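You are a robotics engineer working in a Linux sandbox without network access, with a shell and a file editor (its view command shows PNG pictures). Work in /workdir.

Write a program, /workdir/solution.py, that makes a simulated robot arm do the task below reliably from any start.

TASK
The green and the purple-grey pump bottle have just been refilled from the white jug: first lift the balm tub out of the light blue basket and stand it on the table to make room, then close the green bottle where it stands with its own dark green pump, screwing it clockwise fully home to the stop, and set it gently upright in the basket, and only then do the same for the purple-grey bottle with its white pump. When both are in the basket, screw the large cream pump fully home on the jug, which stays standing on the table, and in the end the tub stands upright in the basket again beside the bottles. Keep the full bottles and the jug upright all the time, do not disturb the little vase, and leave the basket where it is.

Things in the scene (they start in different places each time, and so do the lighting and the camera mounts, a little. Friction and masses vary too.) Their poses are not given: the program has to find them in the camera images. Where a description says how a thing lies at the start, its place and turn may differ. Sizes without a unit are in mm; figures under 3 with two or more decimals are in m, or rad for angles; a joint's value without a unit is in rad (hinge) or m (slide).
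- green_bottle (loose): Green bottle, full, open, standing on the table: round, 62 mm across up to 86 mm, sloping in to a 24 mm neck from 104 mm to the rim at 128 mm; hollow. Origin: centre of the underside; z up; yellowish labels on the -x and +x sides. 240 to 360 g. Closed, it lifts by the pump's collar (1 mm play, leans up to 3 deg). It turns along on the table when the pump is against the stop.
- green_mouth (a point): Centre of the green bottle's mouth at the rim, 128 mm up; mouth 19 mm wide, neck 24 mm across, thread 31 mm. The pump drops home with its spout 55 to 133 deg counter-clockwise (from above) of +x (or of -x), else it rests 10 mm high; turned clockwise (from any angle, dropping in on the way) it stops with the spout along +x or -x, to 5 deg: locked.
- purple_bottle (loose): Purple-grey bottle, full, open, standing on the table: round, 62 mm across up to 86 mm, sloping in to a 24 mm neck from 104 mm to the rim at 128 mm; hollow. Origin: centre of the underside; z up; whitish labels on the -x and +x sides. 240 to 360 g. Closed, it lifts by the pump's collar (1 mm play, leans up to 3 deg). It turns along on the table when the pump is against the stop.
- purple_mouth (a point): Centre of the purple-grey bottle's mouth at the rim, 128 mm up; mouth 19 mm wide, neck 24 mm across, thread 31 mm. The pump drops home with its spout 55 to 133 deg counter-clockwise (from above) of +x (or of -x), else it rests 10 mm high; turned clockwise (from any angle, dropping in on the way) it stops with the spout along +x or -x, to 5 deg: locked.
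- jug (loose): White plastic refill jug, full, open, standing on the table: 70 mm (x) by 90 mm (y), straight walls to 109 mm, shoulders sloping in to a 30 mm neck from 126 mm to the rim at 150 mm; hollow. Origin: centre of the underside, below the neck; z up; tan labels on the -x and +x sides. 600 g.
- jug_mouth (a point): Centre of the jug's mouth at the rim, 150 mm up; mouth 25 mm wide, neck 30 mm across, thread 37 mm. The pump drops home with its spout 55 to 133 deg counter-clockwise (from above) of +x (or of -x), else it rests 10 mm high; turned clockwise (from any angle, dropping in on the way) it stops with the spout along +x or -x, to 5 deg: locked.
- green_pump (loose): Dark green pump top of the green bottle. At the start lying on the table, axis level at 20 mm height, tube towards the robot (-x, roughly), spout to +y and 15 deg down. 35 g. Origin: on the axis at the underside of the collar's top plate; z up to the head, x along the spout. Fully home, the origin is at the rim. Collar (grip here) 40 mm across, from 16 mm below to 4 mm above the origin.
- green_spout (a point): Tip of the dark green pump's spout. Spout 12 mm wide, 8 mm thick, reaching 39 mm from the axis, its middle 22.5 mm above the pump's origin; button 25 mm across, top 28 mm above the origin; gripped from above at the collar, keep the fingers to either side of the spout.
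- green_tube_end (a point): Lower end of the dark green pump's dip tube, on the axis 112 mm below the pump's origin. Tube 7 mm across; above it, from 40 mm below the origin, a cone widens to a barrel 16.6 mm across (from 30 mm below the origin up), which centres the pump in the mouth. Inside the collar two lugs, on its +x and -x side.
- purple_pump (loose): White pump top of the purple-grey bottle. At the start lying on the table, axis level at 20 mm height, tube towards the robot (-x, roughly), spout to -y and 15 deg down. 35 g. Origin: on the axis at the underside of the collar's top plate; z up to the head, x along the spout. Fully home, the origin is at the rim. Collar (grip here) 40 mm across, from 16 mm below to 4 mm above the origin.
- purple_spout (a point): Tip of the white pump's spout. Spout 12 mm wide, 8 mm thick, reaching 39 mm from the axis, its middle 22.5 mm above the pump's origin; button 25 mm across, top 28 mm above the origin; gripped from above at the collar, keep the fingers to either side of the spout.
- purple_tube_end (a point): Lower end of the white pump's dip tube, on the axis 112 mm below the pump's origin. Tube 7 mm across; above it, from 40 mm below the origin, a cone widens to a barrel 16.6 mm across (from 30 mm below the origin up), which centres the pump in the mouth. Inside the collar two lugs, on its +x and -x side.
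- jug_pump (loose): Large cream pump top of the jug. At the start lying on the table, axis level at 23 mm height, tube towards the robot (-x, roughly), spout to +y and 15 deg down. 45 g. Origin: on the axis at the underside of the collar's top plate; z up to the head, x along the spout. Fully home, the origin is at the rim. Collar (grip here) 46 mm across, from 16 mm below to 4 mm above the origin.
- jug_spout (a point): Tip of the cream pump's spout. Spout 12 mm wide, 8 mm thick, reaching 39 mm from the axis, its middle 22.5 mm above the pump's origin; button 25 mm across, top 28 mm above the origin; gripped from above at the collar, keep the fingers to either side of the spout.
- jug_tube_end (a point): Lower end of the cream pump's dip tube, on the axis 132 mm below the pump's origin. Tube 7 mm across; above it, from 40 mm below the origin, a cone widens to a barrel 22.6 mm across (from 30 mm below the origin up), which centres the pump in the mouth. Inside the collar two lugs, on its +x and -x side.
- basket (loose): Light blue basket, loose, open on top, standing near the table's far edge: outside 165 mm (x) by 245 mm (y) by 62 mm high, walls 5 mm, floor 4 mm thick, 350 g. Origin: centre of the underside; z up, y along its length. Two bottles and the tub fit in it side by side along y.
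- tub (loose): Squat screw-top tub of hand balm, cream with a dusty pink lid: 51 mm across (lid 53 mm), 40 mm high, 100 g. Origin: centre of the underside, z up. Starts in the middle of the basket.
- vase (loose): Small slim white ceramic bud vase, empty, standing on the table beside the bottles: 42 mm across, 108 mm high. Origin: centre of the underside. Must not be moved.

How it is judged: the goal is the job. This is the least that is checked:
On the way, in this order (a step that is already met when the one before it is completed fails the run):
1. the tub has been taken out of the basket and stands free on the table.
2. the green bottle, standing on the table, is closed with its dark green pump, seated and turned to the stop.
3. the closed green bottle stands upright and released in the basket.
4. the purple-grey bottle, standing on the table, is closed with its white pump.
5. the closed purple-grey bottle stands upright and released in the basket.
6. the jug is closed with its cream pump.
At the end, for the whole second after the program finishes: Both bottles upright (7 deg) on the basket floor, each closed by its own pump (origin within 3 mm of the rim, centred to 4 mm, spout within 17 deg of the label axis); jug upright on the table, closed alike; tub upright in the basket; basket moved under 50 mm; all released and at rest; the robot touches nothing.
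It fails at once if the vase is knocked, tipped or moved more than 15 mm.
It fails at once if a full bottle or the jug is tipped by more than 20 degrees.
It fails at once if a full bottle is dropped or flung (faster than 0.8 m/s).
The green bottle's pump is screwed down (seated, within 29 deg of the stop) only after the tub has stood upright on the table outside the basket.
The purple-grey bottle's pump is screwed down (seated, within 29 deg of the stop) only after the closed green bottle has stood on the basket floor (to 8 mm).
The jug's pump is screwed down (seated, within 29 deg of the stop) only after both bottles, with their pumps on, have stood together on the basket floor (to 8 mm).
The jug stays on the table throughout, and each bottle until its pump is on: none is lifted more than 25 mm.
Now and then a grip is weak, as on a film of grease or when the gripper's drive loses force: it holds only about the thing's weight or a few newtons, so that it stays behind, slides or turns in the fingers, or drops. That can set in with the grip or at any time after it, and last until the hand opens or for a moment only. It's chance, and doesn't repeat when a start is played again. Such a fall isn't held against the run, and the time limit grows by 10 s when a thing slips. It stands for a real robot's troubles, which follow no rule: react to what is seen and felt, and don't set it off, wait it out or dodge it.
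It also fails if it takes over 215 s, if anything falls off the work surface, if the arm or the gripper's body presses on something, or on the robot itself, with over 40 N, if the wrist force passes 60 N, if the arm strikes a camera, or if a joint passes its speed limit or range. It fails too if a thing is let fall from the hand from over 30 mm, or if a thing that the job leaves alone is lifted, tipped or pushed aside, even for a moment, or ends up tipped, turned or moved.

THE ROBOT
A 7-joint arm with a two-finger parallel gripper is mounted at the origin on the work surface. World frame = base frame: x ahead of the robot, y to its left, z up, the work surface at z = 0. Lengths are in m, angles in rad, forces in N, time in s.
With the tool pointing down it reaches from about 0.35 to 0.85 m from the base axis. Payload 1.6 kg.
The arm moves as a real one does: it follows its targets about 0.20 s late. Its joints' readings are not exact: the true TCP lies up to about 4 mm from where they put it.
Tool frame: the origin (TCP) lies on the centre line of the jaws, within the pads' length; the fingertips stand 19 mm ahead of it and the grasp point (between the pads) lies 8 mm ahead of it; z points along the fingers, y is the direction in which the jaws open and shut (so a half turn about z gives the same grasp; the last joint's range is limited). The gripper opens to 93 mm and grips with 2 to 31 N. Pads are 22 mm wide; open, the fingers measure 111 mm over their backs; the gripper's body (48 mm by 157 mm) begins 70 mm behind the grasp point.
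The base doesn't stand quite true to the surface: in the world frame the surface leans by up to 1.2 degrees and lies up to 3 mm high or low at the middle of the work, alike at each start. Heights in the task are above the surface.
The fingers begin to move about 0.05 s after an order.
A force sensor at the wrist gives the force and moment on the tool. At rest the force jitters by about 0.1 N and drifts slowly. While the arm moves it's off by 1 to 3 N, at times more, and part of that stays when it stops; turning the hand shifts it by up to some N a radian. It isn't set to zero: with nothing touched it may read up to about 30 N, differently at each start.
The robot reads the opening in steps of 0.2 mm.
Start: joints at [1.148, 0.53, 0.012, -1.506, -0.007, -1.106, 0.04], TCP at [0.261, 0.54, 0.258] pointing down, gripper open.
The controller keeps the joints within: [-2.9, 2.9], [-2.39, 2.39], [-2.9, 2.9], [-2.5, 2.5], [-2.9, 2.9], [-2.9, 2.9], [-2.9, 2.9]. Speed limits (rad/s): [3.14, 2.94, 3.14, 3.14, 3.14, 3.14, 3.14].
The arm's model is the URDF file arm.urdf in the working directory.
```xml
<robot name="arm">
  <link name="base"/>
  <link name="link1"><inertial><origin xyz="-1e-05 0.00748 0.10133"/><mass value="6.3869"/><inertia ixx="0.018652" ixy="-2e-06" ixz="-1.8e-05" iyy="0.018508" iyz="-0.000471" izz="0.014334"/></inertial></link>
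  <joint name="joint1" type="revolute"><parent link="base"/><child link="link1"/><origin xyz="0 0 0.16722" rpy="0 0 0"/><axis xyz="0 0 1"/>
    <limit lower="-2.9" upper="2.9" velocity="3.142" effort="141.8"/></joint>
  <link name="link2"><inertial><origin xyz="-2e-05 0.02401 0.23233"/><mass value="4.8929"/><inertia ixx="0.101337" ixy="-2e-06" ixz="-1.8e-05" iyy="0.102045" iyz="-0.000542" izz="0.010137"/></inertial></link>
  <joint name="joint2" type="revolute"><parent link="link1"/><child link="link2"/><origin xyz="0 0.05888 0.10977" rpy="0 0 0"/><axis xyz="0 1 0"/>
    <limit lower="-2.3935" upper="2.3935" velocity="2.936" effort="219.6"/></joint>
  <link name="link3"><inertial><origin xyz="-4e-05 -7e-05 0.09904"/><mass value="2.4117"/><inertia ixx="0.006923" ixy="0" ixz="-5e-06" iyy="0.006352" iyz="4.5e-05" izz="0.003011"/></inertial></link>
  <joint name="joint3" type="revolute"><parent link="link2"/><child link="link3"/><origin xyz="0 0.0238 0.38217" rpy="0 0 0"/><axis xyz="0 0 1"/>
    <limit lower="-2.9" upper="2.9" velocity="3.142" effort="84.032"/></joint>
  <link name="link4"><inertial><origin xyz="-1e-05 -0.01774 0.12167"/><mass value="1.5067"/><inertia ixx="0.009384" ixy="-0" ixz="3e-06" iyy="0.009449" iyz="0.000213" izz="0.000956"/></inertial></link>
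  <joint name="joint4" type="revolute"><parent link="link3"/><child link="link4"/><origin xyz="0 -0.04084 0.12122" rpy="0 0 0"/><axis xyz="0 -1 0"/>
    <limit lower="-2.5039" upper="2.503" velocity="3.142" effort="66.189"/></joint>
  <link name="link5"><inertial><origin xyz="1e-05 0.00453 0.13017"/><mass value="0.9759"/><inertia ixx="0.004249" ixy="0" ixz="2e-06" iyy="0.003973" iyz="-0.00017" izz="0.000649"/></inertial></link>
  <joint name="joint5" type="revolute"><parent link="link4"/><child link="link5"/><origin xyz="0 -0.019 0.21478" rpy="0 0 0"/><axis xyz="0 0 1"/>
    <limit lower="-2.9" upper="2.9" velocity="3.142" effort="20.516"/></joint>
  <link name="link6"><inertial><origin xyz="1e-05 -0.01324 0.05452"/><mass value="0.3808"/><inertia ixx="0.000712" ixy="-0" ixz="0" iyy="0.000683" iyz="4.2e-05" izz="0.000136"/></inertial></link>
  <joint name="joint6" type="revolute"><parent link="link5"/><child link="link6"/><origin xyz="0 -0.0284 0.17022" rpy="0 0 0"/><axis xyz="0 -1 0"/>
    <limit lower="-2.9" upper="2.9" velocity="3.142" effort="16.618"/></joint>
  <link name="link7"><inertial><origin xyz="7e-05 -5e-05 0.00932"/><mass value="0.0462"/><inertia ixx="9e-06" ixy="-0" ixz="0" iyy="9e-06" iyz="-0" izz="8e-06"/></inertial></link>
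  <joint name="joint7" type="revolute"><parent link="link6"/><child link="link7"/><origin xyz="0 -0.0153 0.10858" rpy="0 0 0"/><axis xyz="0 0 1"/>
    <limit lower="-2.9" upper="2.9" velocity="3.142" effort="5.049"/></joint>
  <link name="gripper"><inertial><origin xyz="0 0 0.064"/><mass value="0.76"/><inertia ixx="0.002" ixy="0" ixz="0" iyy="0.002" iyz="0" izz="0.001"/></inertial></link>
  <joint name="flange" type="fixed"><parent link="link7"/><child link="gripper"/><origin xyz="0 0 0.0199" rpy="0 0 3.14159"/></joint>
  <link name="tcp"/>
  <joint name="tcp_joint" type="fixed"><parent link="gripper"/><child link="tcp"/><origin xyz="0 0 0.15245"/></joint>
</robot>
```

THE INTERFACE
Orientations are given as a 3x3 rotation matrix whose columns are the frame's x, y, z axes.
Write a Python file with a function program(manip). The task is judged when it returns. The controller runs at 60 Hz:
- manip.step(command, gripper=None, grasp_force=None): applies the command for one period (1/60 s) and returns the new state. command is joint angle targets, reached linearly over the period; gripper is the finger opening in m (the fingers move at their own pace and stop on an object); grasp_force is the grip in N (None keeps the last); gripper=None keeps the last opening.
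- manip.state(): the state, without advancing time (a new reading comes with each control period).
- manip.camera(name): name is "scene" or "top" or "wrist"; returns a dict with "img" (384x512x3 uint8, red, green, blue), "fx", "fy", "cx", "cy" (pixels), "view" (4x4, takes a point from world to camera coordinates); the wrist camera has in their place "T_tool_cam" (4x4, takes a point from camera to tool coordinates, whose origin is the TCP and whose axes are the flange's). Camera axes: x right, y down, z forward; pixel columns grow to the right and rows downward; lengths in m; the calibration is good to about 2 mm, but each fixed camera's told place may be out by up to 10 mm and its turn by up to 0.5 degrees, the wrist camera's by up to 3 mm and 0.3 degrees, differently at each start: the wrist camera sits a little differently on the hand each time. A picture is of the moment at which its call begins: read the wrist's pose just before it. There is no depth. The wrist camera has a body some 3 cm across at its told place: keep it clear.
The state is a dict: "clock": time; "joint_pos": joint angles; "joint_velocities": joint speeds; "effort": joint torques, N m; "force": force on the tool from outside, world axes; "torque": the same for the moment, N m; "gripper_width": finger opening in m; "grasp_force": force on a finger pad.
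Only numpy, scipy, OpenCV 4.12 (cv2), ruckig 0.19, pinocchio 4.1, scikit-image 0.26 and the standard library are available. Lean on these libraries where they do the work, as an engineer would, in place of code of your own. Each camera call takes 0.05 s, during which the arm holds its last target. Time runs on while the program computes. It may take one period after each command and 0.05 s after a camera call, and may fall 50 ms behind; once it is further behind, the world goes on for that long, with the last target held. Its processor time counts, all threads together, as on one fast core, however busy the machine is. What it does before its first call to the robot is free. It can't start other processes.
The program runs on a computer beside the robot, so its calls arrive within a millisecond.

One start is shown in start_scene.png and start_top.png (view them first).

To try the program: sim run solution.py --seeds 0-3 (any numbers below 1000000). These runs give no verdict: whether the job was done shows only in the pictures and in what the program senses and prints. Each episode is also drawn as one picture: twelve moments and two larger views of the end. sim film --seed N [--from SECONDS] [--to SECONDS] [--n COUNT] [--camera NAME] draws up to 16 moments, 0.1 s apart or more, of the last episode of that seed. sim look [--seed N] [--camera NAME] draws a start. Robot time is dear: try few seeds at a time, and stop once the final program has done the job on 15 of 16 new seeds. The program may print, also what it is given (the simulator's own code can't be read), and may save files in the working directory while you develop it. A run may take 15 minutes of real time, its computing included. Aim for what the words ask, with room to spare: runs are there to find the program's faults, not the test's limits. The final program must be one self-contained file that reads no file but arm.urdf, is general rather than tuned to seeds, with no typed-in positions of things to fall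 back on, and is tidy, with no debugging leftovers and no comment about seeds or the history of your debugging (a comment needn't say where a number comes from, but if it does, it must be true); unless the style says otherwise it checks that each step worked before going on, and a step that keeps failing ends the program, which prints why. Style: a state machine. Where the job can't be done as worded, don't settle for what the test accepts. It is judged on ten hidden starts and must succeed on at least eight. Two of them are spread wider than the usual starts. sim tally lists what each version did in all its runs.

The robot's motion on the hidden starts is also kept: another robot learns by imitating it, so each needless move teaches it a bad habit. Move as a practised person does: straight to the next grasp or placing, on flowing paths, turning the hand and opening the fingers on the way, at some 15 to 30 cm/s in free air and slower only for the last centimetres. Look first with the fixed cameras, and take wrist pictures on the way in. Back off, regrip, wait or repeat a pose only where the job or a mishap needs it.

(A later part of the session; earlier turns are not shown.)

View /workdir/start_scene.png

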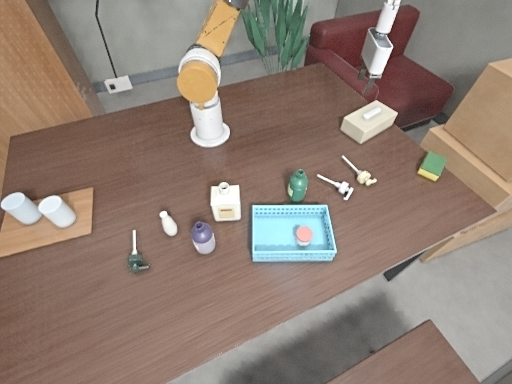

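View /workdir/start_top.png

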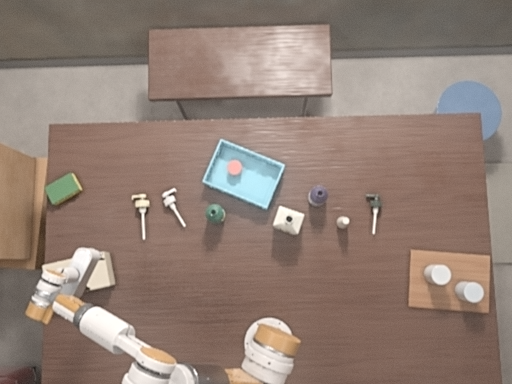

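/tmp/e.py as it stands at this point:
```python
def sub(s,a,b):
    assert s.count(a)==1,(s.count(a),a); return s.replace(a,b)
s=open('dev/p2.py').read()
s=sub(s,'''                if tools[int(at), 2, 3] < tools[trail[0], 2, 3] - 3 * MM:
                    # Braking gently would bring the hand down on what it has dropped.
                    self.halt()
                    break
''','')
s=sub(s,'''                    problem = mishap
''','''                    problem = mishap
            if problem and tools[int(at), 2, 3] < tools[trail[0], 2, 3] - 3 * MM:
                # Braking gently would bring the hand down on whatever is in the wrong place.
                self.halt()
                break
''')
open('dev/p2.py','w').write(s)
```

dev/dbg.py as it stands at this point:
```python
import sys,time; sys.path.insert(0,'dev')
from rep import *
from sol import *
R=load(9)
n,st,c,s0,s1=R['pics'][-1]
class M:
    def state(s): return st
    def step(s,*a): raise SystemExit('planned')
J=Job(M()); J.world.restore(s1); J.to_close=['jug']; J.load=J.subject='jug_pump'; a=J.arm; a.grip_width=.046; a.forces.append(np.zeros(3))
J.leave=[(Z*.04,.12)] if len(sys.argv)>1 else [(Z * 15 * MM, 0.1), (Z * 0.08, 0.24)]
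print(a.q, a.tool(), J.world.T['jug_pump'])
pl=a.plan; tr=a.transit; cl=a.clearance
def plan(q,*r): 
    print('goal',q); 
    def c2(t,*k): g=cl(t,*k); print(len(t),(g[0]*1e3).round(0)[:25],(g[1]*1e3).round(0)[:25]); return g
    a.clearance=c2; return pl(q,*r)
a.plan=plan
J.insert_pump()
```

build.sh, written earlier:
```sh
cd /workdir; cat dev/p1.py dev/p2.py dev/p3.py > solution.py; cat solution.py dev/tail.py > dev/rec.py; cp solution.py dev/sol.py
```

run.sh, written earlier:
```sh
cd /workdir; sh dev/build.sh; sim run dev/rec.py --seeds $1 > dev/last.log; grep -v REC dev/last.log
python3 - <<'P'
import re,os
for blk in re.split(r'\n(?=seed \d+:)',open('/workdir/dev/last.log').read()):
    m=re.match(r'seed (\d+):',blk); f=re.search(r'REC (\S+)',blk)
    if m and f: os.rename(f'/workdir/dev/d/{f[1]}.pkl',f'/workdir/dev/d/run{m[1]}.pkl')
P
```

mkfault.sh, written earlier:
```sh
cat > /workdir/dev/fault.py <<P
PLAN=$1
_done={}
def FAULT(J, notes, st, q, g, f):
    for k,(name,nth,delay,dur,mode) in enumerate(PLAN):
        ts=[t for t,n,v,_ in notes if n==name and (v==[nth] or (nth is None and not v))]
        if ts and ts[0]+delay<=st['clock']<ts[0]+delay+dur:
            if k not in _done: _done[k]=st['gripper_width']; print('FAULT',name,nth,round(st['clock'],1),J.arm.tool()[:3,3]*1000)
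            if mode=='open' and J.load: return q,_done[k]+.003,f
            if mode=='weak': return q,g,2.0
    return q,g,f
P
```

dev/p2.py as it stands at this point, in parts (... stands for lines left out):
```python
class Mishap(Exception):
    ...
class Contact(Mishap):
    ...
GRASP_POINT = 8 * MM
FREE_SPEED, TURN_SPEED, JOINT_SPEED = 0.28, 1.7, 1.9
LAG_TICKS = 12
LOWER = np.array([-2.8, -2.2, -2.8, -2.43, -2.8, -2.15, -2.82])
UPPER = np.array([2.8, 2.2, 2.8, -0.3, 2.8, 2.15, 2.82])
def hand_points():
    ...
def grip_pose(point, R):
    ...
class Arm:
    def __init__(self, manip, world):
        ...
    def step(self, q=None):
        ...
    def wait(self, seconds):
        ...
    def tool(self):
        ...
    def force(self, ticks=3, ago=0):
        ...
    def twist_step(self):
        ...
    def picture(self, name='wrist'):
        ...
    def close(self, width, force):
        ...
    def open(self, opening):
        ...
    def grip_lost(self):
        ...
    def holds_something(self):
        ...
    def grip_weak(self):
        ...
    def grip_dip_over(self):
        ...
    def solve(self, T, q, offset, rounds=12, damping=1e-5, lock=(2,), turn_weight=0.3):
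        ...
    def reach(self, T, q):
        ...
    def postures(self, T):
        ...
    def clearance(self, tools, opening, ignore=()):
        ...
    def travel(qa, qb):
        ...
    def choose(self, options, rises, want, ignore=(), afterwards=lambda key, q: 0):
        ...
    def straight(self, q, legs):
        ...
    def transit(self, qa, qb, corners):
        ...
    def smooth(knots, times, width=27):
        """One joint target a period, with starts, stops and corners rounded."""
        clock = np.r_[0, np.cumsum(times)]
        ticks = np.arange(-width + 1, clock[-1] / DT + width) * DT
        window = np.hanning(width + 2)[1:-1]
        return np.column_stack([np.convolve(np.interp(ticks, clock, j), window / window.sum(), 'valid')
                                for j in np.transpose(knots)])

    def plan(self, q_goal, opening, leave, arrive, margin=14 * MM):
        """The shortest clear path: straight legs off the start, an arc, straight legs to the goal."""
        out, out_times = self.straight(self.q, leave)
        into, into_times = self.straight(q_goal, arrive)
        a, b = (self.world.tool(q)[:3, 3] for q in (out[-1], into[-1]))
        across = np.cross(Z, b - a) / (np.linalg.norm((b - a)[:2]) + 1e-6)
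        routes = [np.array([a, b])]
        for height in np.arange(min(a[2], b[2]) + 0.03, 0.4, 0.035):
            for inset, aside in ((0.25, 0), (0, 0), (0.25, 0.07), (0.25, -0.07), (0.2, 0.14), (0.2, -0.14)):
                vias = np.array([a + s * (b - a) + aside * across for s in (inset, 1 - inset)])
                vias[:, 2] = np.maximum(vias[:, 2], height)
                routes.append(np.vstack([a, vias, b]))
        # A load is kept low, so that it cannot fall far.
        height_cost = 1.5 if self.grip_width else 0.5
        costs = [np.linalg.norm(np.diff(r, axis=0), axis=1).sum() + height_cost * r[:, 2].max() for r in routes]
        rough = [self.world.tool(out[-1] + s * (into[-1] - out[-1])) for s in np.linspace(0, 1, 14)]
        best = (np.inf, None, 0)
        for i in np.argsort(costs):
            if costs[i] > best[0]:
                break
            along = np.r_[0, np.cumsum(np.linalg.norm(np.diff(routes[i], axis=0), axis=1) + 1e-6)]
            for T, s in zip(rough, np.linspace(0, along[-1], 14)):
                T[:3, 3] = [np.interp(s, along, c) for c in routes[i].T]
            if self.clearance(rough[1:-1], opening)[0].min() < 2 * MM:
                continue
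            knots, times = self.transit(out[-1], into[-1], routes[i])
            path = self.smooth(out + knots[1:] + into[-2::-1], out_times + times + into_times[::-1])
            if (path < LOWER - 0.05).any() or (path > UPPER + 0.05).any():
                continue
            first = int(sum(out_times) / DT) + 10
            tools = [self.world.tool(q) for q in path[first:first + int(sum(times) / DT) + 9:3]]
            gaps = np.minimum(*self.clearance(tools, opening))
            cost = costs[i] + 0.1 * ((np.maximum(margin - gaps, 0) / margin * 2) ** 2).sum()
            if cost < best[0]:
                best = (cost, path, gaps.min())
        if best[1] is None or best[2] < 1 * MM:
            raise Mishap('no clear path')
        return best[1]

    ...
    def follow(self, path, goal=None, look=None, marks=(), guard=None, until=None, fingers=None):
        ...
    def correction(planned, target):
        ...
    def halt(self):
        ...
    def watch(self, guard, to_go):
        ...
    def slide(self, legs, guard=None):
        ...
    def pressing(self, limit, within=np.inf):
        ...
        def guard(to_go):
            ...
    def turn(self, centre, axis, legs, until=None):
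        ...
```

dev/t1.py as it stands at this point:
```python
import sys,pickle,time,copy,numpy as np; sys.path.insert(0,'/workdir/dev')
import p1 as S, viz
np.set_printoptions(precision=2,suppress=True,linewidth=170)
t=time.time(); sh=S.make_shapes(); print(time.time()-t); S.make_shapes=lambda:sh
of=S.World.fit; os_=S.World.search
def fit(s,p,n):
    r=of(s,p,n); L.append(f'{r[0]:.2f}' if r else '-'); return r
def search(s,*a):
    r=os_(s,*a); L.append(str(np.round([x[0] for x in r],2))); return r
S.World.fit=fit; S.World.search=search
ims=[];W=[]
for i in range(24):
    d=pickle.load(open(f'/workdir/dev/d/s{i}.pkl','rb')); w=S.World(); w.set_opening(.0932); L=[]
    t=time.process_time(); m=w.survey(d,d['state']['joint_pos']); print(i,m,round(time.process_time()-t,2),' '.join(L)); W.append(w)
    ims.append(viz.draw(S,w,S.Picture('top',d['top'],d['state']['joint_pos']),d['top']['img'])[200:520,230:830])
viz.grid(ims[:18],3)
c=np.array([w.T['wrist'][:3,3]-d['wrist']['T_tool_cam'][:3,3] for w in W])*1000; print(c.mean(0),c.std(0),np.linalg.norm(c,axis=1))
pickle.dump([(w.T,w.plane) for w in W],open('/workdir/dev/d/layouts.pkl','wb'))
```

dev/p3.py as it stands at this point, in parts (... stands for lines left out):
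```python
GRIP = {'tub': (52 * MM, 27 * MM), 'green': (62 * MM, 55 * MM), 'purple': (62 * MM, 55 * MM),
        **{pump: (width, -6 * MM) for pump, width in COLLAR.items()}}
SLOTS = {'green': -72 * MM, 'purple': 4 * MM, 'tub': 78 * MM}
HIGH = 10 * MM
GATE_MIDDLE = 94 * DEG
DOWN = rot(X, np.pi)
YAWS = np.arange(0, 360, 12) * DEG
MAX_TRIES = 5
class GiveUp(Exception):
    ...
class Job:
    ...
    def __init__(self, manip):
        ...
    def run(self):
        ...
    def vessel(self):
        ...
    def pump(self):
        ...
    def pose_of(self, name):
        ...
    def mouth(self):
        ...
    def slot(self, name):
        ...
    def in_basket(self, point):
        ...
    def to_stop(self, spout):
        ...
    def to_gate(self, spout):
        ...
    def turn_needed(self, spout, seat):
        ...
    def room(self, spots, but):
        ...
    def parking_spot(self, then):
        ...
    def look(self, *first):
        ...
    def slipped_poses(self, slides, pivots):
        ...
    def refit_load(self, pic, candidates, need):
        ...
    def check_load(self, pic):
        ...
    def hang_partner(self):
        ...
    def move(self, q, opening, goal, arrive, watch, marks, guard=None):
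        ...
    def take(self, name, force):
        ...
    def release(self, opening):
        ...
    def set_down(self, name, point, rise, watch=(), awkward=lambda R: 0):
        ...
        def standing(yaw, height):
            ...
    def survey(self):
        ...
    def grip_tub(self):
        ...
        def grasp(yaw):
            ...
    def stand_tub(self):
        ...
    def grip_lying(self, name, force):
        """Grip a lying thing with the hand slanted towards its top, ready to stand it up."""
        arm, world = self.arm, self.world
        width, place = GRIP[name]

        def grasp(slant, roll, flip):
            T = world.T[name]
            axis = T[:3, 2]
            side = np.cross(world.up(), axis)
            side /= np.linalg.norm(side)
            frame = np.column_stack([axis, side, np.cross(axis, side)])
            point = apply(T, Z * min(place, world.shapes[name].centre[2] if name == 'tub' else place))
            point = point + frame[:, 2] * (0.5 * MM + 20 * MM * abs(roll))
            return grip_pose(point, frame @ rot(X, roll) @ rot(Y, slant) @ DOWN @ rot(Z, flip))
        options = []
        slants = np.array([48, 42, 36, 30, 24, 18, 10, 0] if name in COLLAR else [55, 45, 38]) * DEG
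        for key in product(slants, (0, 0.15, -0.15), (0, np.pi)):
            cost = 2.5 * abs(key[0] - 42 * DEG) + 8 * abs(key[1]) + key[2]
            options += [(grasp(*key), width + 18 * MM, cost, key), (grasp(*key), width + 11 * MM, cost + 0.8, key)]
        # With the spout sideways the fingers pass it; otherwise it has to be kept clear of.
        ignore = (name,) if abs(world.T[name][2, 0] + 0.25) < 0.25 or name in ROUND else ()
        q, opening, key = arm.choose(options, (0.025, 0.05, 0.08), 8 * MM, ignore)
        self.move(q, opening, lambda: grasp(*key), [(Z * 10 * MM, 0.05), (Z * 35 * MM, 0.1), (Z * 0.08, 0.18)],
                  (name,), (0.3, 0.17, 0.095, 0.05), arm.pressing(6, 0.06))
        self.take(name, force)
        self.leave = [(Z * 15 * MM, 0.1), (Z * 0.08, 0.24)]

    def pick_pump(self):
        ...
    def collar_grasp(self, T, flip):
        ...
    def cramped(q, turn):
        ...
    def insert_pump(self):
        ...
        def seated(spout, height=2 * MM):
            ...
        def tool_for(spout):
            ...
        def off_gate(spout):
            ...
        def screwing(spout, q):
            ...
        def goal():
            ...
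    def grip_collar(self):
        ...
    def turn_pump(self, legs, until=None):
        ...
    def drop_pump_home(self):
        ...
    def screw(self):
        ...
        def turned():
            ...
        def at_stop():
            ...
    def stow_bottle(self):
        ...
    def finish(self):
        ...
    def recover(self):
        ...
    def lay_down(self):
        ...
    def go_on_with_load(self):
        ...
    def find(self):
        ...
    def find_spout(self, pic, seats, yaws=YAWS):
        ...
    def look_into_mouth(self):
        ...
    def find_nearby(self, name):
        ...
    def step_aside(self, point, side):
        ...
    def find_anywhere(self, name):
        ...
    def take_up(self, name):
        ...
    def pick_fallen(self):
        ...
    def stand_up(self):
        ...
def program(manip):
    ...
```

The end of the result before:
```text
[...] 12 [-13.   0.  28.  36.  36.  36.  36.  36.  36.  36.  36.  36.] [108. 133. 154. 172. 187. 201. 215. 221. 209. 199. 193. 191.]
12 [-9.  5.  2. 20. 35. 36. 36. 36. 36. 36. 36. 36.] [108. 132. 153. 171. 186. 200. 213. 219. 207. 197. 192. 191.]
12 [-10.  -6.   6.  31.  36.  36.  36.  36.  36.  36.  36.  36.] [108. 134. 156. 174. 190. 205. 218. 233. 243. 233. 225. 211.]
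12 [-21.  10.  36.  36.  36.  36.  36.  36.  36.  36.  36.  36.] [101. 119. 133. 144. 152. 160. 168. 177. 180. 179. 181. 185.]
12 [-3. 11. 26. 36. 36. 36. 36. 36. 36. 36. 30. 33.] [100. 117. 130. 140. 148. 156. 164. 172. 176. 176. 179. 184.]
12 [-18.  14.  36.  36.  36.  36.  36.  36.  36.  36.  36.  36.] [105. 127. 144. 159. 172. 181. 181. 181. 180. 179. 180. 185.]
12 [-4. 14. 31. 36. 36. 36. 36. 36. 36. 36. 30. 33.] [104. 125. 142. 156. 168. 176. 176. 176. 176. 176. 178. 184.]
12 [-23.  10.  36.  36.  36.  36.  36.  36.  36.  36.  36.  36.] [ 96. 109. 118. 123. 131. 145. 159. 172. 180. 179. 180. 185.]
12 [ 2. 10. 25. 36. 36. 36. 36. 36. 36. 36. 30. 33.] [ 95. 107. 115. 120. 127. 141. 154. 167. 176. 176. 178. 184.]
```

```bash
cd /workdir && cat > /tmp/e.py <<'P'
def sub(s,a,b):
    assert s.count(a)==1,(s.count(a),a); return s.replace(a,b)
s=open('dev/p2.py').read()
s=sub(s,'''    def plan(self, q_goal, opening, leave, arrive, margin=14 * MM):
        """The shortest clear path: straight legs off the start, an arc, straight legs to the goal."""
''','''    def plan(self, q_goal, opening, leave, arrive):
        """A clear path; where things are in the way, it rises further before turning."""
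        def higher(legs, extra):
            return legs + [((legs[-1][0] if legs else 0) + Z * extra, 0.24)] if extra else legs
        for out, into in ((0, 0), (0.06, 0), (0, 0.06), (0.13, 0.06)):
            path = self.route(q_goal, opening, higher(leave, out), higher(arrive, into))
            if path is not None:
                return path
        raise Mishap('no clear path')

    def route(self, q_goal, opening, leave, arrive, margin=14 * MM):
        """The shortest clear path, or None: straight legs off the start, an arc, straight legs to the goal."""
''')
s=sub(s,'''        if best[1] is None or best[2] < 1 * MM:
            raise Mishap('no clear path')
        return best[1]
''','''        return best[1] if best[2] > 1 * MM else None
''')
open('dev/p2.py','w').write(s)
P
python3 /tmp/e.py; sh dev/build.sh;OMP_NUM_THREADS=1 python3 dev/dbg.py 2>&1 | tail -3; cat dev/dry.py dev/drypatch.py; python3 -c "
import pickle,numpy as np
L=pickle.load(open('dev/d/layouts.pkl','rb')); print(type(L),len(L)); x=L[0]; print(type(x), x.keys() if hasattr(x,'keys') else x)"
```

```text
12 [18. 21. 27. 35. 36. 36. 36. 36. 36. 36. 34. 33.] [158. 172. 177. 180. 180. 178. 176. 174. 173. 174. 177. 183.]
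41 [14. 21. 26. 21. 18. 16. 17. 20. 23. 25. 26. 29. 32. 35. 36. 36. 36. 36. 36. 36. 36. 36. 36. 36. 36.] [126. 136. 144. 151. 157. 162. 167. 170. 173. 175. 177. 178. 179. 179. 180. 180. 179. 179. 178. 178. 177. 176. 176. 175. 174.]
planned
# kinematic dry run on the recorded first pictures: no later vision, no contacts
import sys,pickle,time,numpy as np; sys.path.insert(0,'/workdir/dev')
import sol as S
np.set_printoptions(precision=2,suppress=True,linewidth=170)
sh=S.make_shapes(); S.make_shapes=lambda:sh
class F:
    def __init__(s,d): s.d=d; s.q=d['state']['joint_pos'].copy(); s.w=.093; s.t=0; s.Q=[]; s.block=0; s.cpu=time.process_time(); s.stall=[]
    def state(s): return dict(clock=s.t,joint_pos=s.q,force=np.zeros(3),torque=np.zeros(3),gripper_width=s.w,grasp_force=30)
    def camera(s,n): s.t+=.05; return s.d[n]
    def step(s,q,g,f):
        c=time.process_time()-s.cpu
        if c>.066: s.stall.append(round(c,2)); s.t+=c
        s.Q.append(q); s.q=s.q+.15*(s.Q[max(0,len(s.Q)-6)]-s.q); s.t+=1/60; s.w=max(g,s.block if s.J.arm.opening==0 else 0); s.cpu=time.process_time(); return s.state()
oc=S.Arm.close
def close(a,w,f): a.manip.block=w; oc(a,w,f)
S.Arm.close=close; S.Job.look=lambda *a:None
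if hasattr(S.Job,'DRY'): pass
och=S.Arm.choose
def choose(a,o,r,want,ignore=(),**k):
    q,op,key=och(a,o,r,want,ignore,**k); T=[x[0] for x in o if x[3] is key][0]; g=a.clearance([S.shifted(T,S.Z*h) for h in (0,*r)],op,ignore)[0].min()
    L.append((f'a{key[0]/S.DEG:.0f}r{key[1]*57:.0f}' if isinstance(key,tuple) else '')+f'[{g*1000:.0f}]'); return q,op,key
S.Arm.choose=choose
exec(open('/workdir/dev/drypatch.py').read())
for i in eval(sys.argv[1]):
    f=F(pickle.load(open(f'/workdir/dev/d/s{i}.pkl','rb'))); L=[]; f.J=S.Job(f); f.J.run(); Q=np.array(f.Q); P=np.array([f.J.world.tool(q)[:3,3] for q in Q])
    print(i,round(f.t),' '.join(x for x in L if x),'vmax',(abs(np.diff(Q,axis=0)).max()*60).round(2),'zmax',P[:,2].max().round(2),'len',np.linalg.norm(np.diff(P,axis=0),axis=1).sum().round(1),'stall',f.stall)
S.print=lambda *a:(print(*a) if a[0]!='screw' and 'felt to' not in a[0] and 'Done' not in a[0] else None)
S.Arm.picture=lambda *a:None
S.World.observe0=S.World.observe; S.World.observe=lambda w,p,*a:1 if p is None else w.observe0(p,*a)
def choose(a,o,r,want,ignore=(),*k):
    q,op,key=och(a,o,r,want,ignore,*k); T=[x[0] for x in o if x[3] is key][0]; g=a.clearance([S.shifted(T,S.Z*h) for h in (0,*r)],op,ignore)[0].min()
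    J=a.manip.J; ins=len(o)==45
    L.append((f'a{key[0]/S.DEG:.0f}r{key[1]*57:.0f}{"F" if key[2] else ""}' if isinstance(key,tuple) else f'g{(key-J.world.label_axis(J.vessel))%np.pi/S.DEG:.0f}({q[2]:.1f},{q[4]:.1f},{q[5]:.1f},{q[6]:.1f})' if ins else '')+(f'[{g*1000:.0f}]' if g<.012 and not 7.9e-3<g<8.6e-3 else '')); return q,op,key
S.Arm.choose=choose
oi=S.Job.insert_pump
def insert_pump(J):
    r=oi(J); J.seat=S.HIGH*(abs(S.wrap(S.heading(J.world.T[J.pump][:3,0])-J.world.label_axis(J.vessel)-S.GATE_MIDDLE,np.pi))>39*S.DEG); return r
S.Job.insert_pump=insert_pump
S.World.quality=lambda *a:1
<class 'list'> 24
<class 'tuple'> ({'left': array([[ 1.    ,  0.    ,  0.    ,  0.    ],
       [ 0.    ,  1.    ,  0.    , -0.0466],
       [ 0.    ,  0.    ,  1.    ,  0.    ],
       [ 0.    ,  0.    ,  0.    ,  1.    ]]), 'right': array([[1.    , 0.    , 0.    , 0.    ],
       [0.    , 1.    , 0.    , 0.0466],
       [0.    , 0.    , 1.    , 0.    ],
       [0.    , 0.    , 0.    , 1.    ]]), 'palm': array([[1., 0., 0., 0.],
       [0., 1., 0., 0.],
       [0., 0., 1., 0.],
       [0., 0., 0., 1.]]), 'top': array([[-0.00836847, -0.99418964,  0.10731693,  0.30186335],
       [-0.99986936,  0.00980352,  0.01285153, -0.02807282],
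       [-0.01382894, -0.10719537, -0.9941418 ,  1.86368352],
       [ 0.        ,  0.        ,  0.        ,  1.        ]]), 'scene': array([[ 0.47644739,  0.72968007, -0.49047414,  0.90245488],
       [ 0.87913097, -0.38824749,  0.27639214, -0.22421049],
       [ 0.01125248, -0.56287732, -0.82646385,  0.80160513],
       [ 0.        ,  0.        ,  0.        ,  1.        ]]), 'wrist': array([[-6.58056673e-04, -9.68285475e-01, -2.49845563e-01,
         6.70109841e-02],
       [ 9.99999631e-01, -7.75278976e-04,  3.70768806e-04,
        -1.79669845e-02],
       [-5.52710062e-04, -2.49845227e-01,  9.68285628e-01,
        -1.32263463e-01],
       [ 0.00000000e+00,  0.00000000e+00,  0.00000000e+00,
         1.00000000e+00]]), 'basket': array([[ 1.07480785e-01, -9.94204053e-01,  2.48617306e-03,
         6.42655626e-01],
       [ 9.94195819e-01,  1.07467277e-01, -5.04567611e-03,
         5.04879632e-02],
       [ 4.74924939e-03,  3.01405609e-03,  9.99984180e-01,
         7.15887234e-04],
       [ 0.00000000e+00,  0.00000000e+00,  0.00000000e+00,
         1.00000000e+00]]), 'tub': array([[ 9.99998640e-01,  1.68710497e-05,  1.64906955e-03,
         6.49465858e-01],
       [-6.97536905e-06,  9.99981996e-01, -6.00058765e-03,
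         3.16499268e-02],
       [-1.64914110e-03,  6.00056799e-03,  9.99980637e-01,
         4.59197712e-03],
       [ 0.00000000e+00,  0.00000000e+00,  0.00000000e+00,
         1.00000000e+00]]), 'green': array([[ 9.99995761e-01,  6.48021375e-06,  2.91154507e-03,
         4.65643166e-01],
       [ 4.92784703e-06,  9.99992324e-01, -3.91819116e-03,
         1.91892118e-01],
       [-2.91154811e-03,  3.91818890e-03,  9.99988085e-01,
         1.60730907e-03],
       [ 0.00000000e+00,  0.00000000e+00,  0.00000000e+00,
         1.00000000e+00]]), 'purple': array([[ 9.99998642e-01,  1.78136743e-05,  1.64809549e-03,
         4.79473617e-01],
       [-1.01461963e-05,  9.99989178e-01, -4.65221765e-03,
        -1.02681061e-01],
       [-1.64816053e-03,  4.65219461e-03,  9.99987820e-01,
         7.32621794e-05],
       [ 0.00000000e+00,  0.00000000e+00,  0.00000000e+00,
         1.00000000e+00]]), 'jug': array([[-2.43596422e-01, -9.69875877e-01,  1.25165886e-03,
         4.70552171e-01],
       [ 9.69854448e-01, -2.43599373e-01, -6.45719386e-03,
        -2.08746381e-01],
       [ 6.56757988e-03, -3.59022410e-04,  9.99978369e-01,
        -2.40281506e-04],
       [ 0.00000000e+00,  0.00000000e+00,  0.00000000e+00,
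         1.00000000e+00]]), 'jug_pump': array([[ 0.14872923,  0.04175014,  0.98799623,  0.48994194],
       [ 0.95593392,  0.24966897, -0.15445305, -0.30265724],
       [-0.25312043,  0.96743079, -0.0027773 ,  0.02198767],
       [ 0.        ,  0.        ,  0.        ,  1.        ]]), 'purple_pump': array([[ 0.07940242, -0.02184514,  0.99660325,  0.57466359],
       [-0.96768706,  0.23833738,  0.08232284,  0.33091046],
       [-0.23932616, -0.9709367 , -0.0022147 ,  0.0226867 ],
       [ 0.        ,  0.        ,  0.        ,  1.        ]]), 'green_pump': array([[-0.04517413, -0.01076959,  0.99892107,  0.62513926],
       [ 0.96449758,  0.25997994,  0.0464203 ,  0.2337915 ],
       [-0.26019937,  0.96555396, -0.00135713,  0.02182636],
       [ 0.        ,  0.        ,  0.        ,  1.        ]]), 'vase': array([[ 9.99996484e-01,  1.71176744e-05,  2.65186498e-03,
         5.77513803e-01],
       [ 8.10971988e-07,  9.99977147e-01, -6.76062034e-03,
        -3.56256986e-01],
       [-2.65192010e-03,  6.76059872e-03,  9.99973630e-01,
        -1.59698219e-03],
       [ 0.00000000e+00,  0.00000000e+00,  0.00000000e+00,
         1.00000000e+00]])}, array([-0.00191656,  0.00577809,  0.00059349]))
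```

```bash
cd /workdir && cat > dev/wide.py <<'P'
import sys,pickle,time,numpy as np; sys.path.insert(0,'/workdir/dev')
src=open('/workdir/dev/dry.py').read(); exec(src[:src.index('for i in eval')])
S.print=lambda *a:(print('   ',*a) if 'Done' not in a[0] else None)
S.Arm.twist_step=lambda a:1
om=S.Job.move
def move(J,*a):
    om(J,*a)
    if J.load and (J.load=='tub' or J.vessel in J.locked): raise S.Contact('x')
S.Job.move=move
LAY=pickle.load(open('/workdir/dev/d/layouts.pkl','rb'))
def survey(w,shots,q):
    base,plane=LAY[K%24]; rng=np.random.default_rng(K)
    for n in base: w.put(n,base[n].copy(),0,0,n in S.HAND or n=='wrist')
    w.plane=plane.copy()
    names=[n for n in w.things() if n not in S.HAND and n!='tub']
    for n in names:
        for _ in range(200):
            T=S.nudged(base[n],np.r_[rng.uniform(-1,1,2)*AMP,0,0,0,rng.uniform(-1,1)*AMP*12]); P=S.apply(T,w.shapes[n].skin)
            if all(w.shapes[o].distance(S.apply(S.inverse(w.T[o]),P)).min()>min(.022,w.shapes[o].distance(S.apply(S.inverse(base[o])@base[n],w.shapes[n].skin)).min()) for o in names if o!=n): w.T[n]=T; break
    w.T['tub']=w.T['basket']@S.inverse(base['basket'])@base['tub']
    for n in w.label_votes: w.label_votes[n][rng.integers(90)]=1
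S.World.survey=survey
AMP=float(sys.argv[2])
for K in eval(sys.argv[1]):
    f=F(pickle.load(open(f'/workdir/dev/d/s{K%24}.pkl','rb'))); L=[]; f.J=S.Job(f)
    try: f.J.run()
    except Exception as e: print('    EXC',repr(e)[:80])
    print(K,round(f.t),' '.join(x.split('(')[0]+(x[x.index('['):] if '(' in x and '[' in x else '') for x in L[:22] if x),f.stall,flush=True)
P
nproc; for k in 0 1 2 3; do OMP_NUM_THREADS=1 python3 dev/wide.py "range($k*18,$k*18+18)" 0.03 > /tmp/w$k 2>&1 & done; wait; cat /tmp/w? | cut -c1-200
```

```text
4
0 57 a42r0 g106 a42r0 g98 a18r0 g84 [0.07]
1 59 a36r0[12] g82 a36r0 g80 a42r0 g79 [8] [0.07, 0.08]
2 58 a42r0 g98 a30r0[7] g104 a42r0 g98 [0.07, 0.07, 0.08, 0.07]
3 61 a42r0 g82 a42r0 g106 a42r0 g97 [0.09, 0.07]
4 58 a42r0[10] g72 a42r0 g80 a42r0 g84 [0.09, 0.07, 0.08, 0.11, 0.1]
5 61 a42r0 g108 a42r0 g92 a42r0 g95 [0.08, 0.1, 0.11, 0.08]
6 57 a42r0 g78 a30r0 g82 a42r0 g114 [0.08, 0.15, 0.07]
7 58 a42r0[11] g86 a10r0 g108 a42r0 g76 [0.07, 0.08]
8 58 a42r0 g80 a42r0 g86 a42r0 g84 [8] [0.07, 0.08, 0.07, 0.07]
9 59 a42r0 g108 a42r0 g102 a30r0 g72 [0.09, 0.12, 0.07, 0.07]
10 58 a42r0 g100 a42r0 g104 a42r0 g79 [0.1]
11 61 a42r0 g80 a42r0 g82 a42r0 g99 [0.07, 0.08, 0.11]
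12 57 a42r0 g70[12] a42r0 g110 a42r0 g77 [0.07, 0.07]
13 57 a42r0 g74 a42r0 g82 [8] a42r0 g76 [0.13, 0.11]
14 63 a18r0[8] g120 a42r0 g80 a42r0 g78 [0.08, 0.09, 0.07, 0.07]
15 57 a42r0 g74 a36r0[9] g82 a42r0 g80 [0.16]
16 55 a42r0 g78 a42r0 g82 a42r0 g83 [8] [0.09]
17 59 a42r0 g104 a42r0 g80 a42r0 g104 [0.08]
18 58 a42r0 g108 a42r0 g96 a42r0 g102 [0.09, 0.08]
19 60 a36r0 g78 a42r0 g104 a42r0 g73 [0.08]
20 62 a42r0 g78 a42r0 g86 a36r0 g104 [0.07, 0.08, 0.12, 0.11]
21 60 a42r0 g84 a42r0 g82 a42r0 g103 []
22 58 a42r0 g110 a42r0 g102 a42r0 g101 [0.09]
23 58 a42r0 g92 a36r9[12] g106 a42r0 g79 [0.07]
    39.1 s: pick_pump (jug_pump): no pose is in reach and free of other things
    39.1 s: pick_pump (jug_pump): no pose is in reach and free of other things
    39.1 s: pick_pump (jug_pump): no pose is in reach and free of other things
    39.1 s: pick_pump (jug_pump): no pose is in reach and free of other things
    39.1 s: pick_pump (jug_pump): no pose is in reach and free of other things
    Giving up: pick_pump failed 5 times, last because no pose is in reach and free of other things.
24 39 a42r0 g106 a42r0 g80 []
25 58 a36r0[9] g78 a42r0 g80 a42r0 g85 [0.07, 0.07]
26 63 a42r0 g86 a0r0[5] g26 a42r0 g93 [0.08, 0.08, 0.09, 0.12]
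27 59 a42r0 g98 a42r0 g108 a42r0 g79 [0.16, 0.09, 0.09]
28 58 a18r0 g80 a42r0 g98 a42r0 g83 [0.07]
29 59 a42r0 g106 a30r0 g82 a42r0 g81 [0.08, 0.07, 0.07, 0.09, 0.07, 0.11]
30 59 a42r0 g86 a36r0 g92 a42r0 g83 [0.09]
31 58 a42r0 g76 a10r0 g86 a42r0 g96 [0.08, 0.1]
32 58 a42r0 g96 a42r0 g106 a42r0 g80 [0.07]
33 60 a42r0 g106 a42r0 g104 a42r0 g74 [0.09, 0.07, 0.1]
34 61 a36r0 g82 a42r0 g76 a42r0 g76 [0.1, 0.11]
35 59 a36r0 g82 [8] a42r0 g108 [8] a42r0 g77 [0.07, 0.08]
36 57 a42r0 g80 a30r0[7] g78 a42r0 g77 [0.07, 0.1]
37 58 a42r0 g78 a42r0 g76 a42r0 g80 [0.08]
38 65 a10r0 g174 a42r0 g76 a42r0 g109 [0.09]
39 60 a42r0 g80 a30r0[9] g104 a42r0 g78 [0.17, 0.07]
40 62 a42r0 g78 a42r0[10] g28 a42r0 g82 [0.07, 0.1, 0.07, 0.08]
41 59 [10] a42r0 g76 a42r0 g84 a42r0 g101 [0.08, 0.08, 0.09, 0.09]
42 59 a42r0 g78 a42r0 g104 a42r0 g86 [0.07, 0.07, 0.1]
43 59 a42r0 g88 [8] a42r0 g82 [8] a42r0 g74 [0.08, 0.07]
44 60 a42r0 g98 a42r0 g80[11] a42r0 g82 [0.09]
45 61 a42r-9[7] g82 a42r0 g86 a42r0 g104 [8] [0.11, 0.09, 0.09, 0.1]
46 60 a42r0 g82 a42r0 g106 a42r0 g89 [0.08, 0.1, 0.08, 0.07, 0.07]
47 58 a42r0 g86 a36r0[10] g84 a42r0 g78 [0.08]
48 58 a30r0[10] g98 a42r0 g92 a18r9[7] g85 [0.07, 0.09, 0.07]
49 60 a36r0[9] g92 a42r0[9] g86 a42r0 g76 [0.07, 0.07, 0.12, 0.1]
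50 59 a42r0 g78 a30r0[12] g78 a42r0 g103 [0.07, 0.09, 0.07, 0.1]
51 61 a42r0 g80 a42r0 g72 a42r0 g102 [0.11, 0.07, 0.08]
52 58 a18r0[9] g118 a42r0 g80 a42r0 g82 [0.08]
53 57 a24r0 g84 a42r0 g80 a42r0 g81 [0.07, 0.1]
54 59 a42r0 g78 a42r0 g80 a42r0[11] g109 [0.08, 0.08, 0.07]
55 57 [10] a42r0 g86 a42r0 g84 a42r0 g78 [0.1]
56 58 a42r0 g106 [8] a42r0 g108 [8] a42r0 g75 [0.09]
57 60 a42r0 g114 a42r0 g100 a42r0 g84 [0.07, 0.1, 0.07]
58 59 a42r0 g78 a42r0 g86 a42r0 g77 [0.07, 0.1]
59 59 a36r0 g86 a42r0 g110 a42r0 g91 [0.07, 0.08]
60 57 a42r0 g100 a30r0[7] g90 a42r0 g82 [0.09]
61 56 a42r0[10] g74 a42r0 g98 a36r0 g75 [0.08, 0.09]
62 61 a18r0[9] g66 a42r0 g84 a42r0 g78 [0.07]
63 57 a42r0 g84 a42r0 g92 a42r0 g78 [0.12, 0.07]
64 57 a42r0 g84 a42r0 g106 a42r0 g75 [0.07, 0.09, 0.07, 0.08]
65 60 a42r0 g80 a42r0 g84 a42r0 g89 [0.09, 0.08, 0.1, 0.14, 0.13, 0.09, 0.13]
66 60 a42r0 g76 a42r0 g110 a42r0 g94 [0.07, 0.11, 0.1, 0.1, 0.07]
67 58 a36r0 g82 a42r0 g80 a42r0 g106 [0.08, 0.09, 0.07, 0.08]
68 60 a42r0 g78 a42r0 g82 a42r0 g83 [0.08, 0.07, 0.1]
69 61 a42r-9[10] g100 [8] a42r0 g76 [8] a42r0 g102 [0.09, 0.07]
70 58 a42r0[8] g104 a42r0 g96 a42r0 g100 [0.07]
71 61 a42r0 g106 a24r0 g106 a42r0 g101 [0.07, 0.09]
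```

```bash
cd /workdir && cat > dev/wide2.py <<'P'
import sys; sys.argv=['','[24]','0.03']
exec(open('/workdir/dev/wide.py').read())
from sol import *
J=f.J; w=J.world; a=J.arm
for n in w.things():
    if n not in HAND: T=w.T[n]; print(n,T[:3,3],round(heading(T[:3,2] if n in COLLAR else T[:3,0])/DEG))
def ch(o,r,want,ignore=()):
    for T,op,c,k in o:
        if op<.06:
            g={n:a.clearance([shifted(T,Z*h) for h in (0,*r)],op,[x for x in w.things() if x!=n])[0].min() for n in ('jug','vase','basket','tub')}; n=min(g,key=g.get)
            print(np.round(k[0]/DEG),k[1],k[2]>0,n,round(g[n]*1e3),len(a.postures(T)),end=' | ')
    raise SystemExit
a.choose=ch; J.pick_pump()
P
OMP_NUM_THREADS=1 python3 dev/wide2.py | tail -12
```

```text
    39.1 s: pick_pump (jug_pump): no pose is in reach and free of other things
    39.1 s: pick_pump (jug_pump): no pose is in reach and free of other things
    39.1 s: pick_pump (jug_pump): no pose is in reach and free of other things
    39.1 s: pick_pump (jug_pump): no pose is in reach and free of other things
    39.1 s: pick_pump (jug_pump): no pose is in reach and free of other things
    Giving up: pick_pump failed 5 times, last because no pose is in reach and free of other things.
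24 39 a42r0 g106 a42r0 g80 []
Traceback (most recent call last):
  File "/workdir/dev/wide2.py", line 6, in <module>
    if n not in HAND: T=w.T[n]; print(n,T[:3,3],round(heading(T[:3,2] if n in COLLAR else T[:3,0])/DEG))
                                ~~~~~^^^^^^^^^^^^^^^^^^^^^^^^^^^^^^^^^^^^^^^^^^^^^^^^^^^^^^^^^^^^^^^^^^^
  File "<string>", line 3, in <lambda>
  File "<string>", line 3, in <lambda>
  File "<string>", line 3, in <lambda>
  [Previous line repeated 996 more times]
RecursionError: maximum recursion depth exceeded
```

```bash
cd /workdir && sed -i 's/^from sol import \*/from sol import HAND,COLLAR,DEG,Z,heading,shifted/' dev/wide2.py; OMP_NUM_THREADS=1 python3 dev/wide2.py | tail -11
```

```text
24 39 a42r0 g106 a42r0 g80 []
basket [0.63 0.04 0.  ] 87
tub [ 0.63 -0.11 -0.  ] -12
green [0.56 0.05 0.  ] 96
purple [0.64 0.04 0.  ] 60
jug [ 0.47 -0.2  -0.  ] 99
jug_pump [ 0.46 -0.29  0.02] 1
purple_pump [0.64 0.04 0.13] -71
green_pump [0.56 0.05 0.13] -71
vase [ 0.6  -0.37 -0.  ] 9
48.0 0 False jug -18 1 | 48.0 0 True jug -18 1 | 48.0 0.15 False jug -8 1 | 48.0 0.15 True jug -8 1 | 48.0 -0.15 False jug -23 1 | 48.0 -0.15 True jug -23 1 | 42.0 0 False jug -19 1 | 42.0 0 True jug -19 1 | 42.0 0.15 False jug -8 1 | 42.0 0.15 True jug -8 1 | 42.0 -0.15 False jug -28 1 | 42.0 -0.15 True jug -28 1 | 36.0 0 False jug -20 1 | 36.0 0 True jug -20 1 | 36.0 0.15 False jug -8 1 | 36.0 0.15 True jug -8 1 | 36.0 -0.15 False jug -29 1 | 36.0 -0.15 True jug -29 1 | 30.0 0 False jug -21 1 | 30.0 0 True jug -21 1 | 30.0 0.15 False jug -9 1 | 30.0 0.15 True jug -9 1 | 30.0 -0.15 False jug -31 1 | 30.0 -0.15 True jug -31 1 | 24.0 0 False jug -22 1 | 24.0 0 True jug -22 1 | 24.0 0.15 False jug -9 1 | 24.0 0.15 True jug -9 1 | 24.0 -0.15 False jug -32 1 | 24.0 -0.15 True jug -32 0 | 18.0 0 False jug -23 1 | 18.0 0 True jug -23 1 | 18.0 0.15 False jug -9 1 | 18.0 0.15 True jug -9 1 | 18.0 -0.15 False jug -32 1 | 18.0 -0.15 True jug -32 0 | 10.0 0 False jug -23 1 | 10.0 0 True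 jug -23 1 | 10.0 0.15 False jug -10 1 | 10.0 0.15 True jug -10 1 | 10.0 -0.15 False jug -33 1 | 10.0 -0.15 True jug -33 0 | 0.0 0 False jug -23 1 | 0.0 0 True jug -23 1 | 0.0 0.15 False jug -10 1 | 0.0 0.15 True jug -10 1 | 0.0 -0.15 False jug -32 1 | 0.0 -0.15 True jug -32 0 |
```

```bash
cd /workdir && cat > /tmp/e.py <<'P'
def sub(s,a,b):
    assert s.count(a)==1,(s.count(a),a); return s.replace(a,b)
s=open('dev/p3.py').read()
s=sub(s,'''            frame = np.column_stack([axis, side, np.cross(axis, side)])
            point = apply(T, Z * min(place, world.shapes[name].centre[2] if name == 'tub' else place))
            point = point + frame[:, 2] * (0.5 * MM + 20 * MM * abs(roll))
            return grip_pose(point, frame @ rot(X, roll) @ rot(Y, slant) @ DOWN @ rot(Z, flip))
''','''            frame = np.column_stack([axis, side, np.cross(axis, side)]) @ rot(X, roll)
            point = apply(T, Z * place) + frame[:, 2] * (0.5 * MM + 15 * MM * abs(roll))
            return grip_pose(point, frame @ rot(Y, slant) @ DOWN @ rot(Z, flip))
''')
s=sub(s,"product(slants, (0, 0.15, -0.15), (0, np.pi))","product(slants, (0, 0.15, -0.15, 0.3, -0.3), (0, np.pi))")
s=sub(s,'''        # With the spout sideways the fingers pass it; otherwise it has to be kept clear of.
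        ignore = (name,) if abs(world.T[name][2, 0] + 0.25) < 0.25 or name in ROUND else ()
        q, opening, key = arm.choose(options, (0.025, 0.05, 0.08), 8 * MM, ignore)
''','''        q, opening, key = arm.choose(options, (0.025, 0.05, 0.08), 8 * MM, (name,))
''')
open('dev/p3.py','w').write(s)
P
python3 /tmp/e.py; sh dev/build.sh; for k in 0 1 2 3; do OMP_NUM_THREADS=1 python3 dev/wide.py "[24*k+$k for k in (0,1,2,3,4,5)]+list(range(100+$k*14,114+$k*14))" 0.045 > /tmp/w$k 2>&1 & done; wait; cat /tmp/w? | cut -c1-150 | grep -E "^  |r-?(9|17)|\[[0-5]\]"
```

```bash
cd /workdir && sh dev/mkfault.sh "[('stand_tub','green',1.0,.12,'open'),('insert_pump','green',3.1,.15,'open'), ('stow_bottle','green',1.2,.45,'open'), ('stow_bottle','purple',0.0,.9,'open'),('insert_pump','jug',1.0,.1,'open')]"; EXTRA=dev/fault.py sh dev/run.sh 12
```

```text
0 58 a42r0 g106 a42r0 g98 a10r17[7] g79 [0.07, 0.13, 0.09, 0.07, 0.07]
117 62 a0r-17 g106 a42r0 g80 a42r0[8] g74 [0.11, 0.11, 0.07, 0.09, 0.07, 0.08]
147 58 a42r0 g112 a42r9[9] g70 a42r0 g85 [0.1, 0.1]
```

```text
seed 12: ran (48.46 s, 1.97 s of it while the program computed)
  peaks (forces smoothed over 0.04 s; joint_speed as a share of its limit): {'wrist_N': 23.38, 'joint_speed': 0.23}
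  printed:
    FAULT stand_tub green 5.1 [515.5 114.3 117.4]
    5.8 s: stand_tub (tub): the grip gave way
    13.9 s: stand_tub (tub): the load is not where it was in the hand
    25.0 s: stand_tub (tub): the load is not where it was in the hand
    36.0 s: stand_tub (tub): the load is not where it was in the hand
    47.2 s: stand_tub (tub): the load is not where it was in the hand
    Giving up: stand_tub failed 5 times, last because the load is not where it was in the hand.
    survey@0.0 grip_tub@0.5 stand_tub@4.1 recover@5.8 find@6.6 grip_tub@9.2 stand_tub@12.5 recover@13.9 lay_down@14.0 find@16.9 grip_tub@20.4 stand_tub@23.6 recover@25.0 lay_down@25.1 find@27.9 grip_tub@31.4 stand_tub@34.6 recover@36.0 lay_down@36.1 find@39.0 grip_tub@42.5 stand_tub@45.8
seed 12 drawn, picture: /workdir/pics/film_44_12.png
1 run
```

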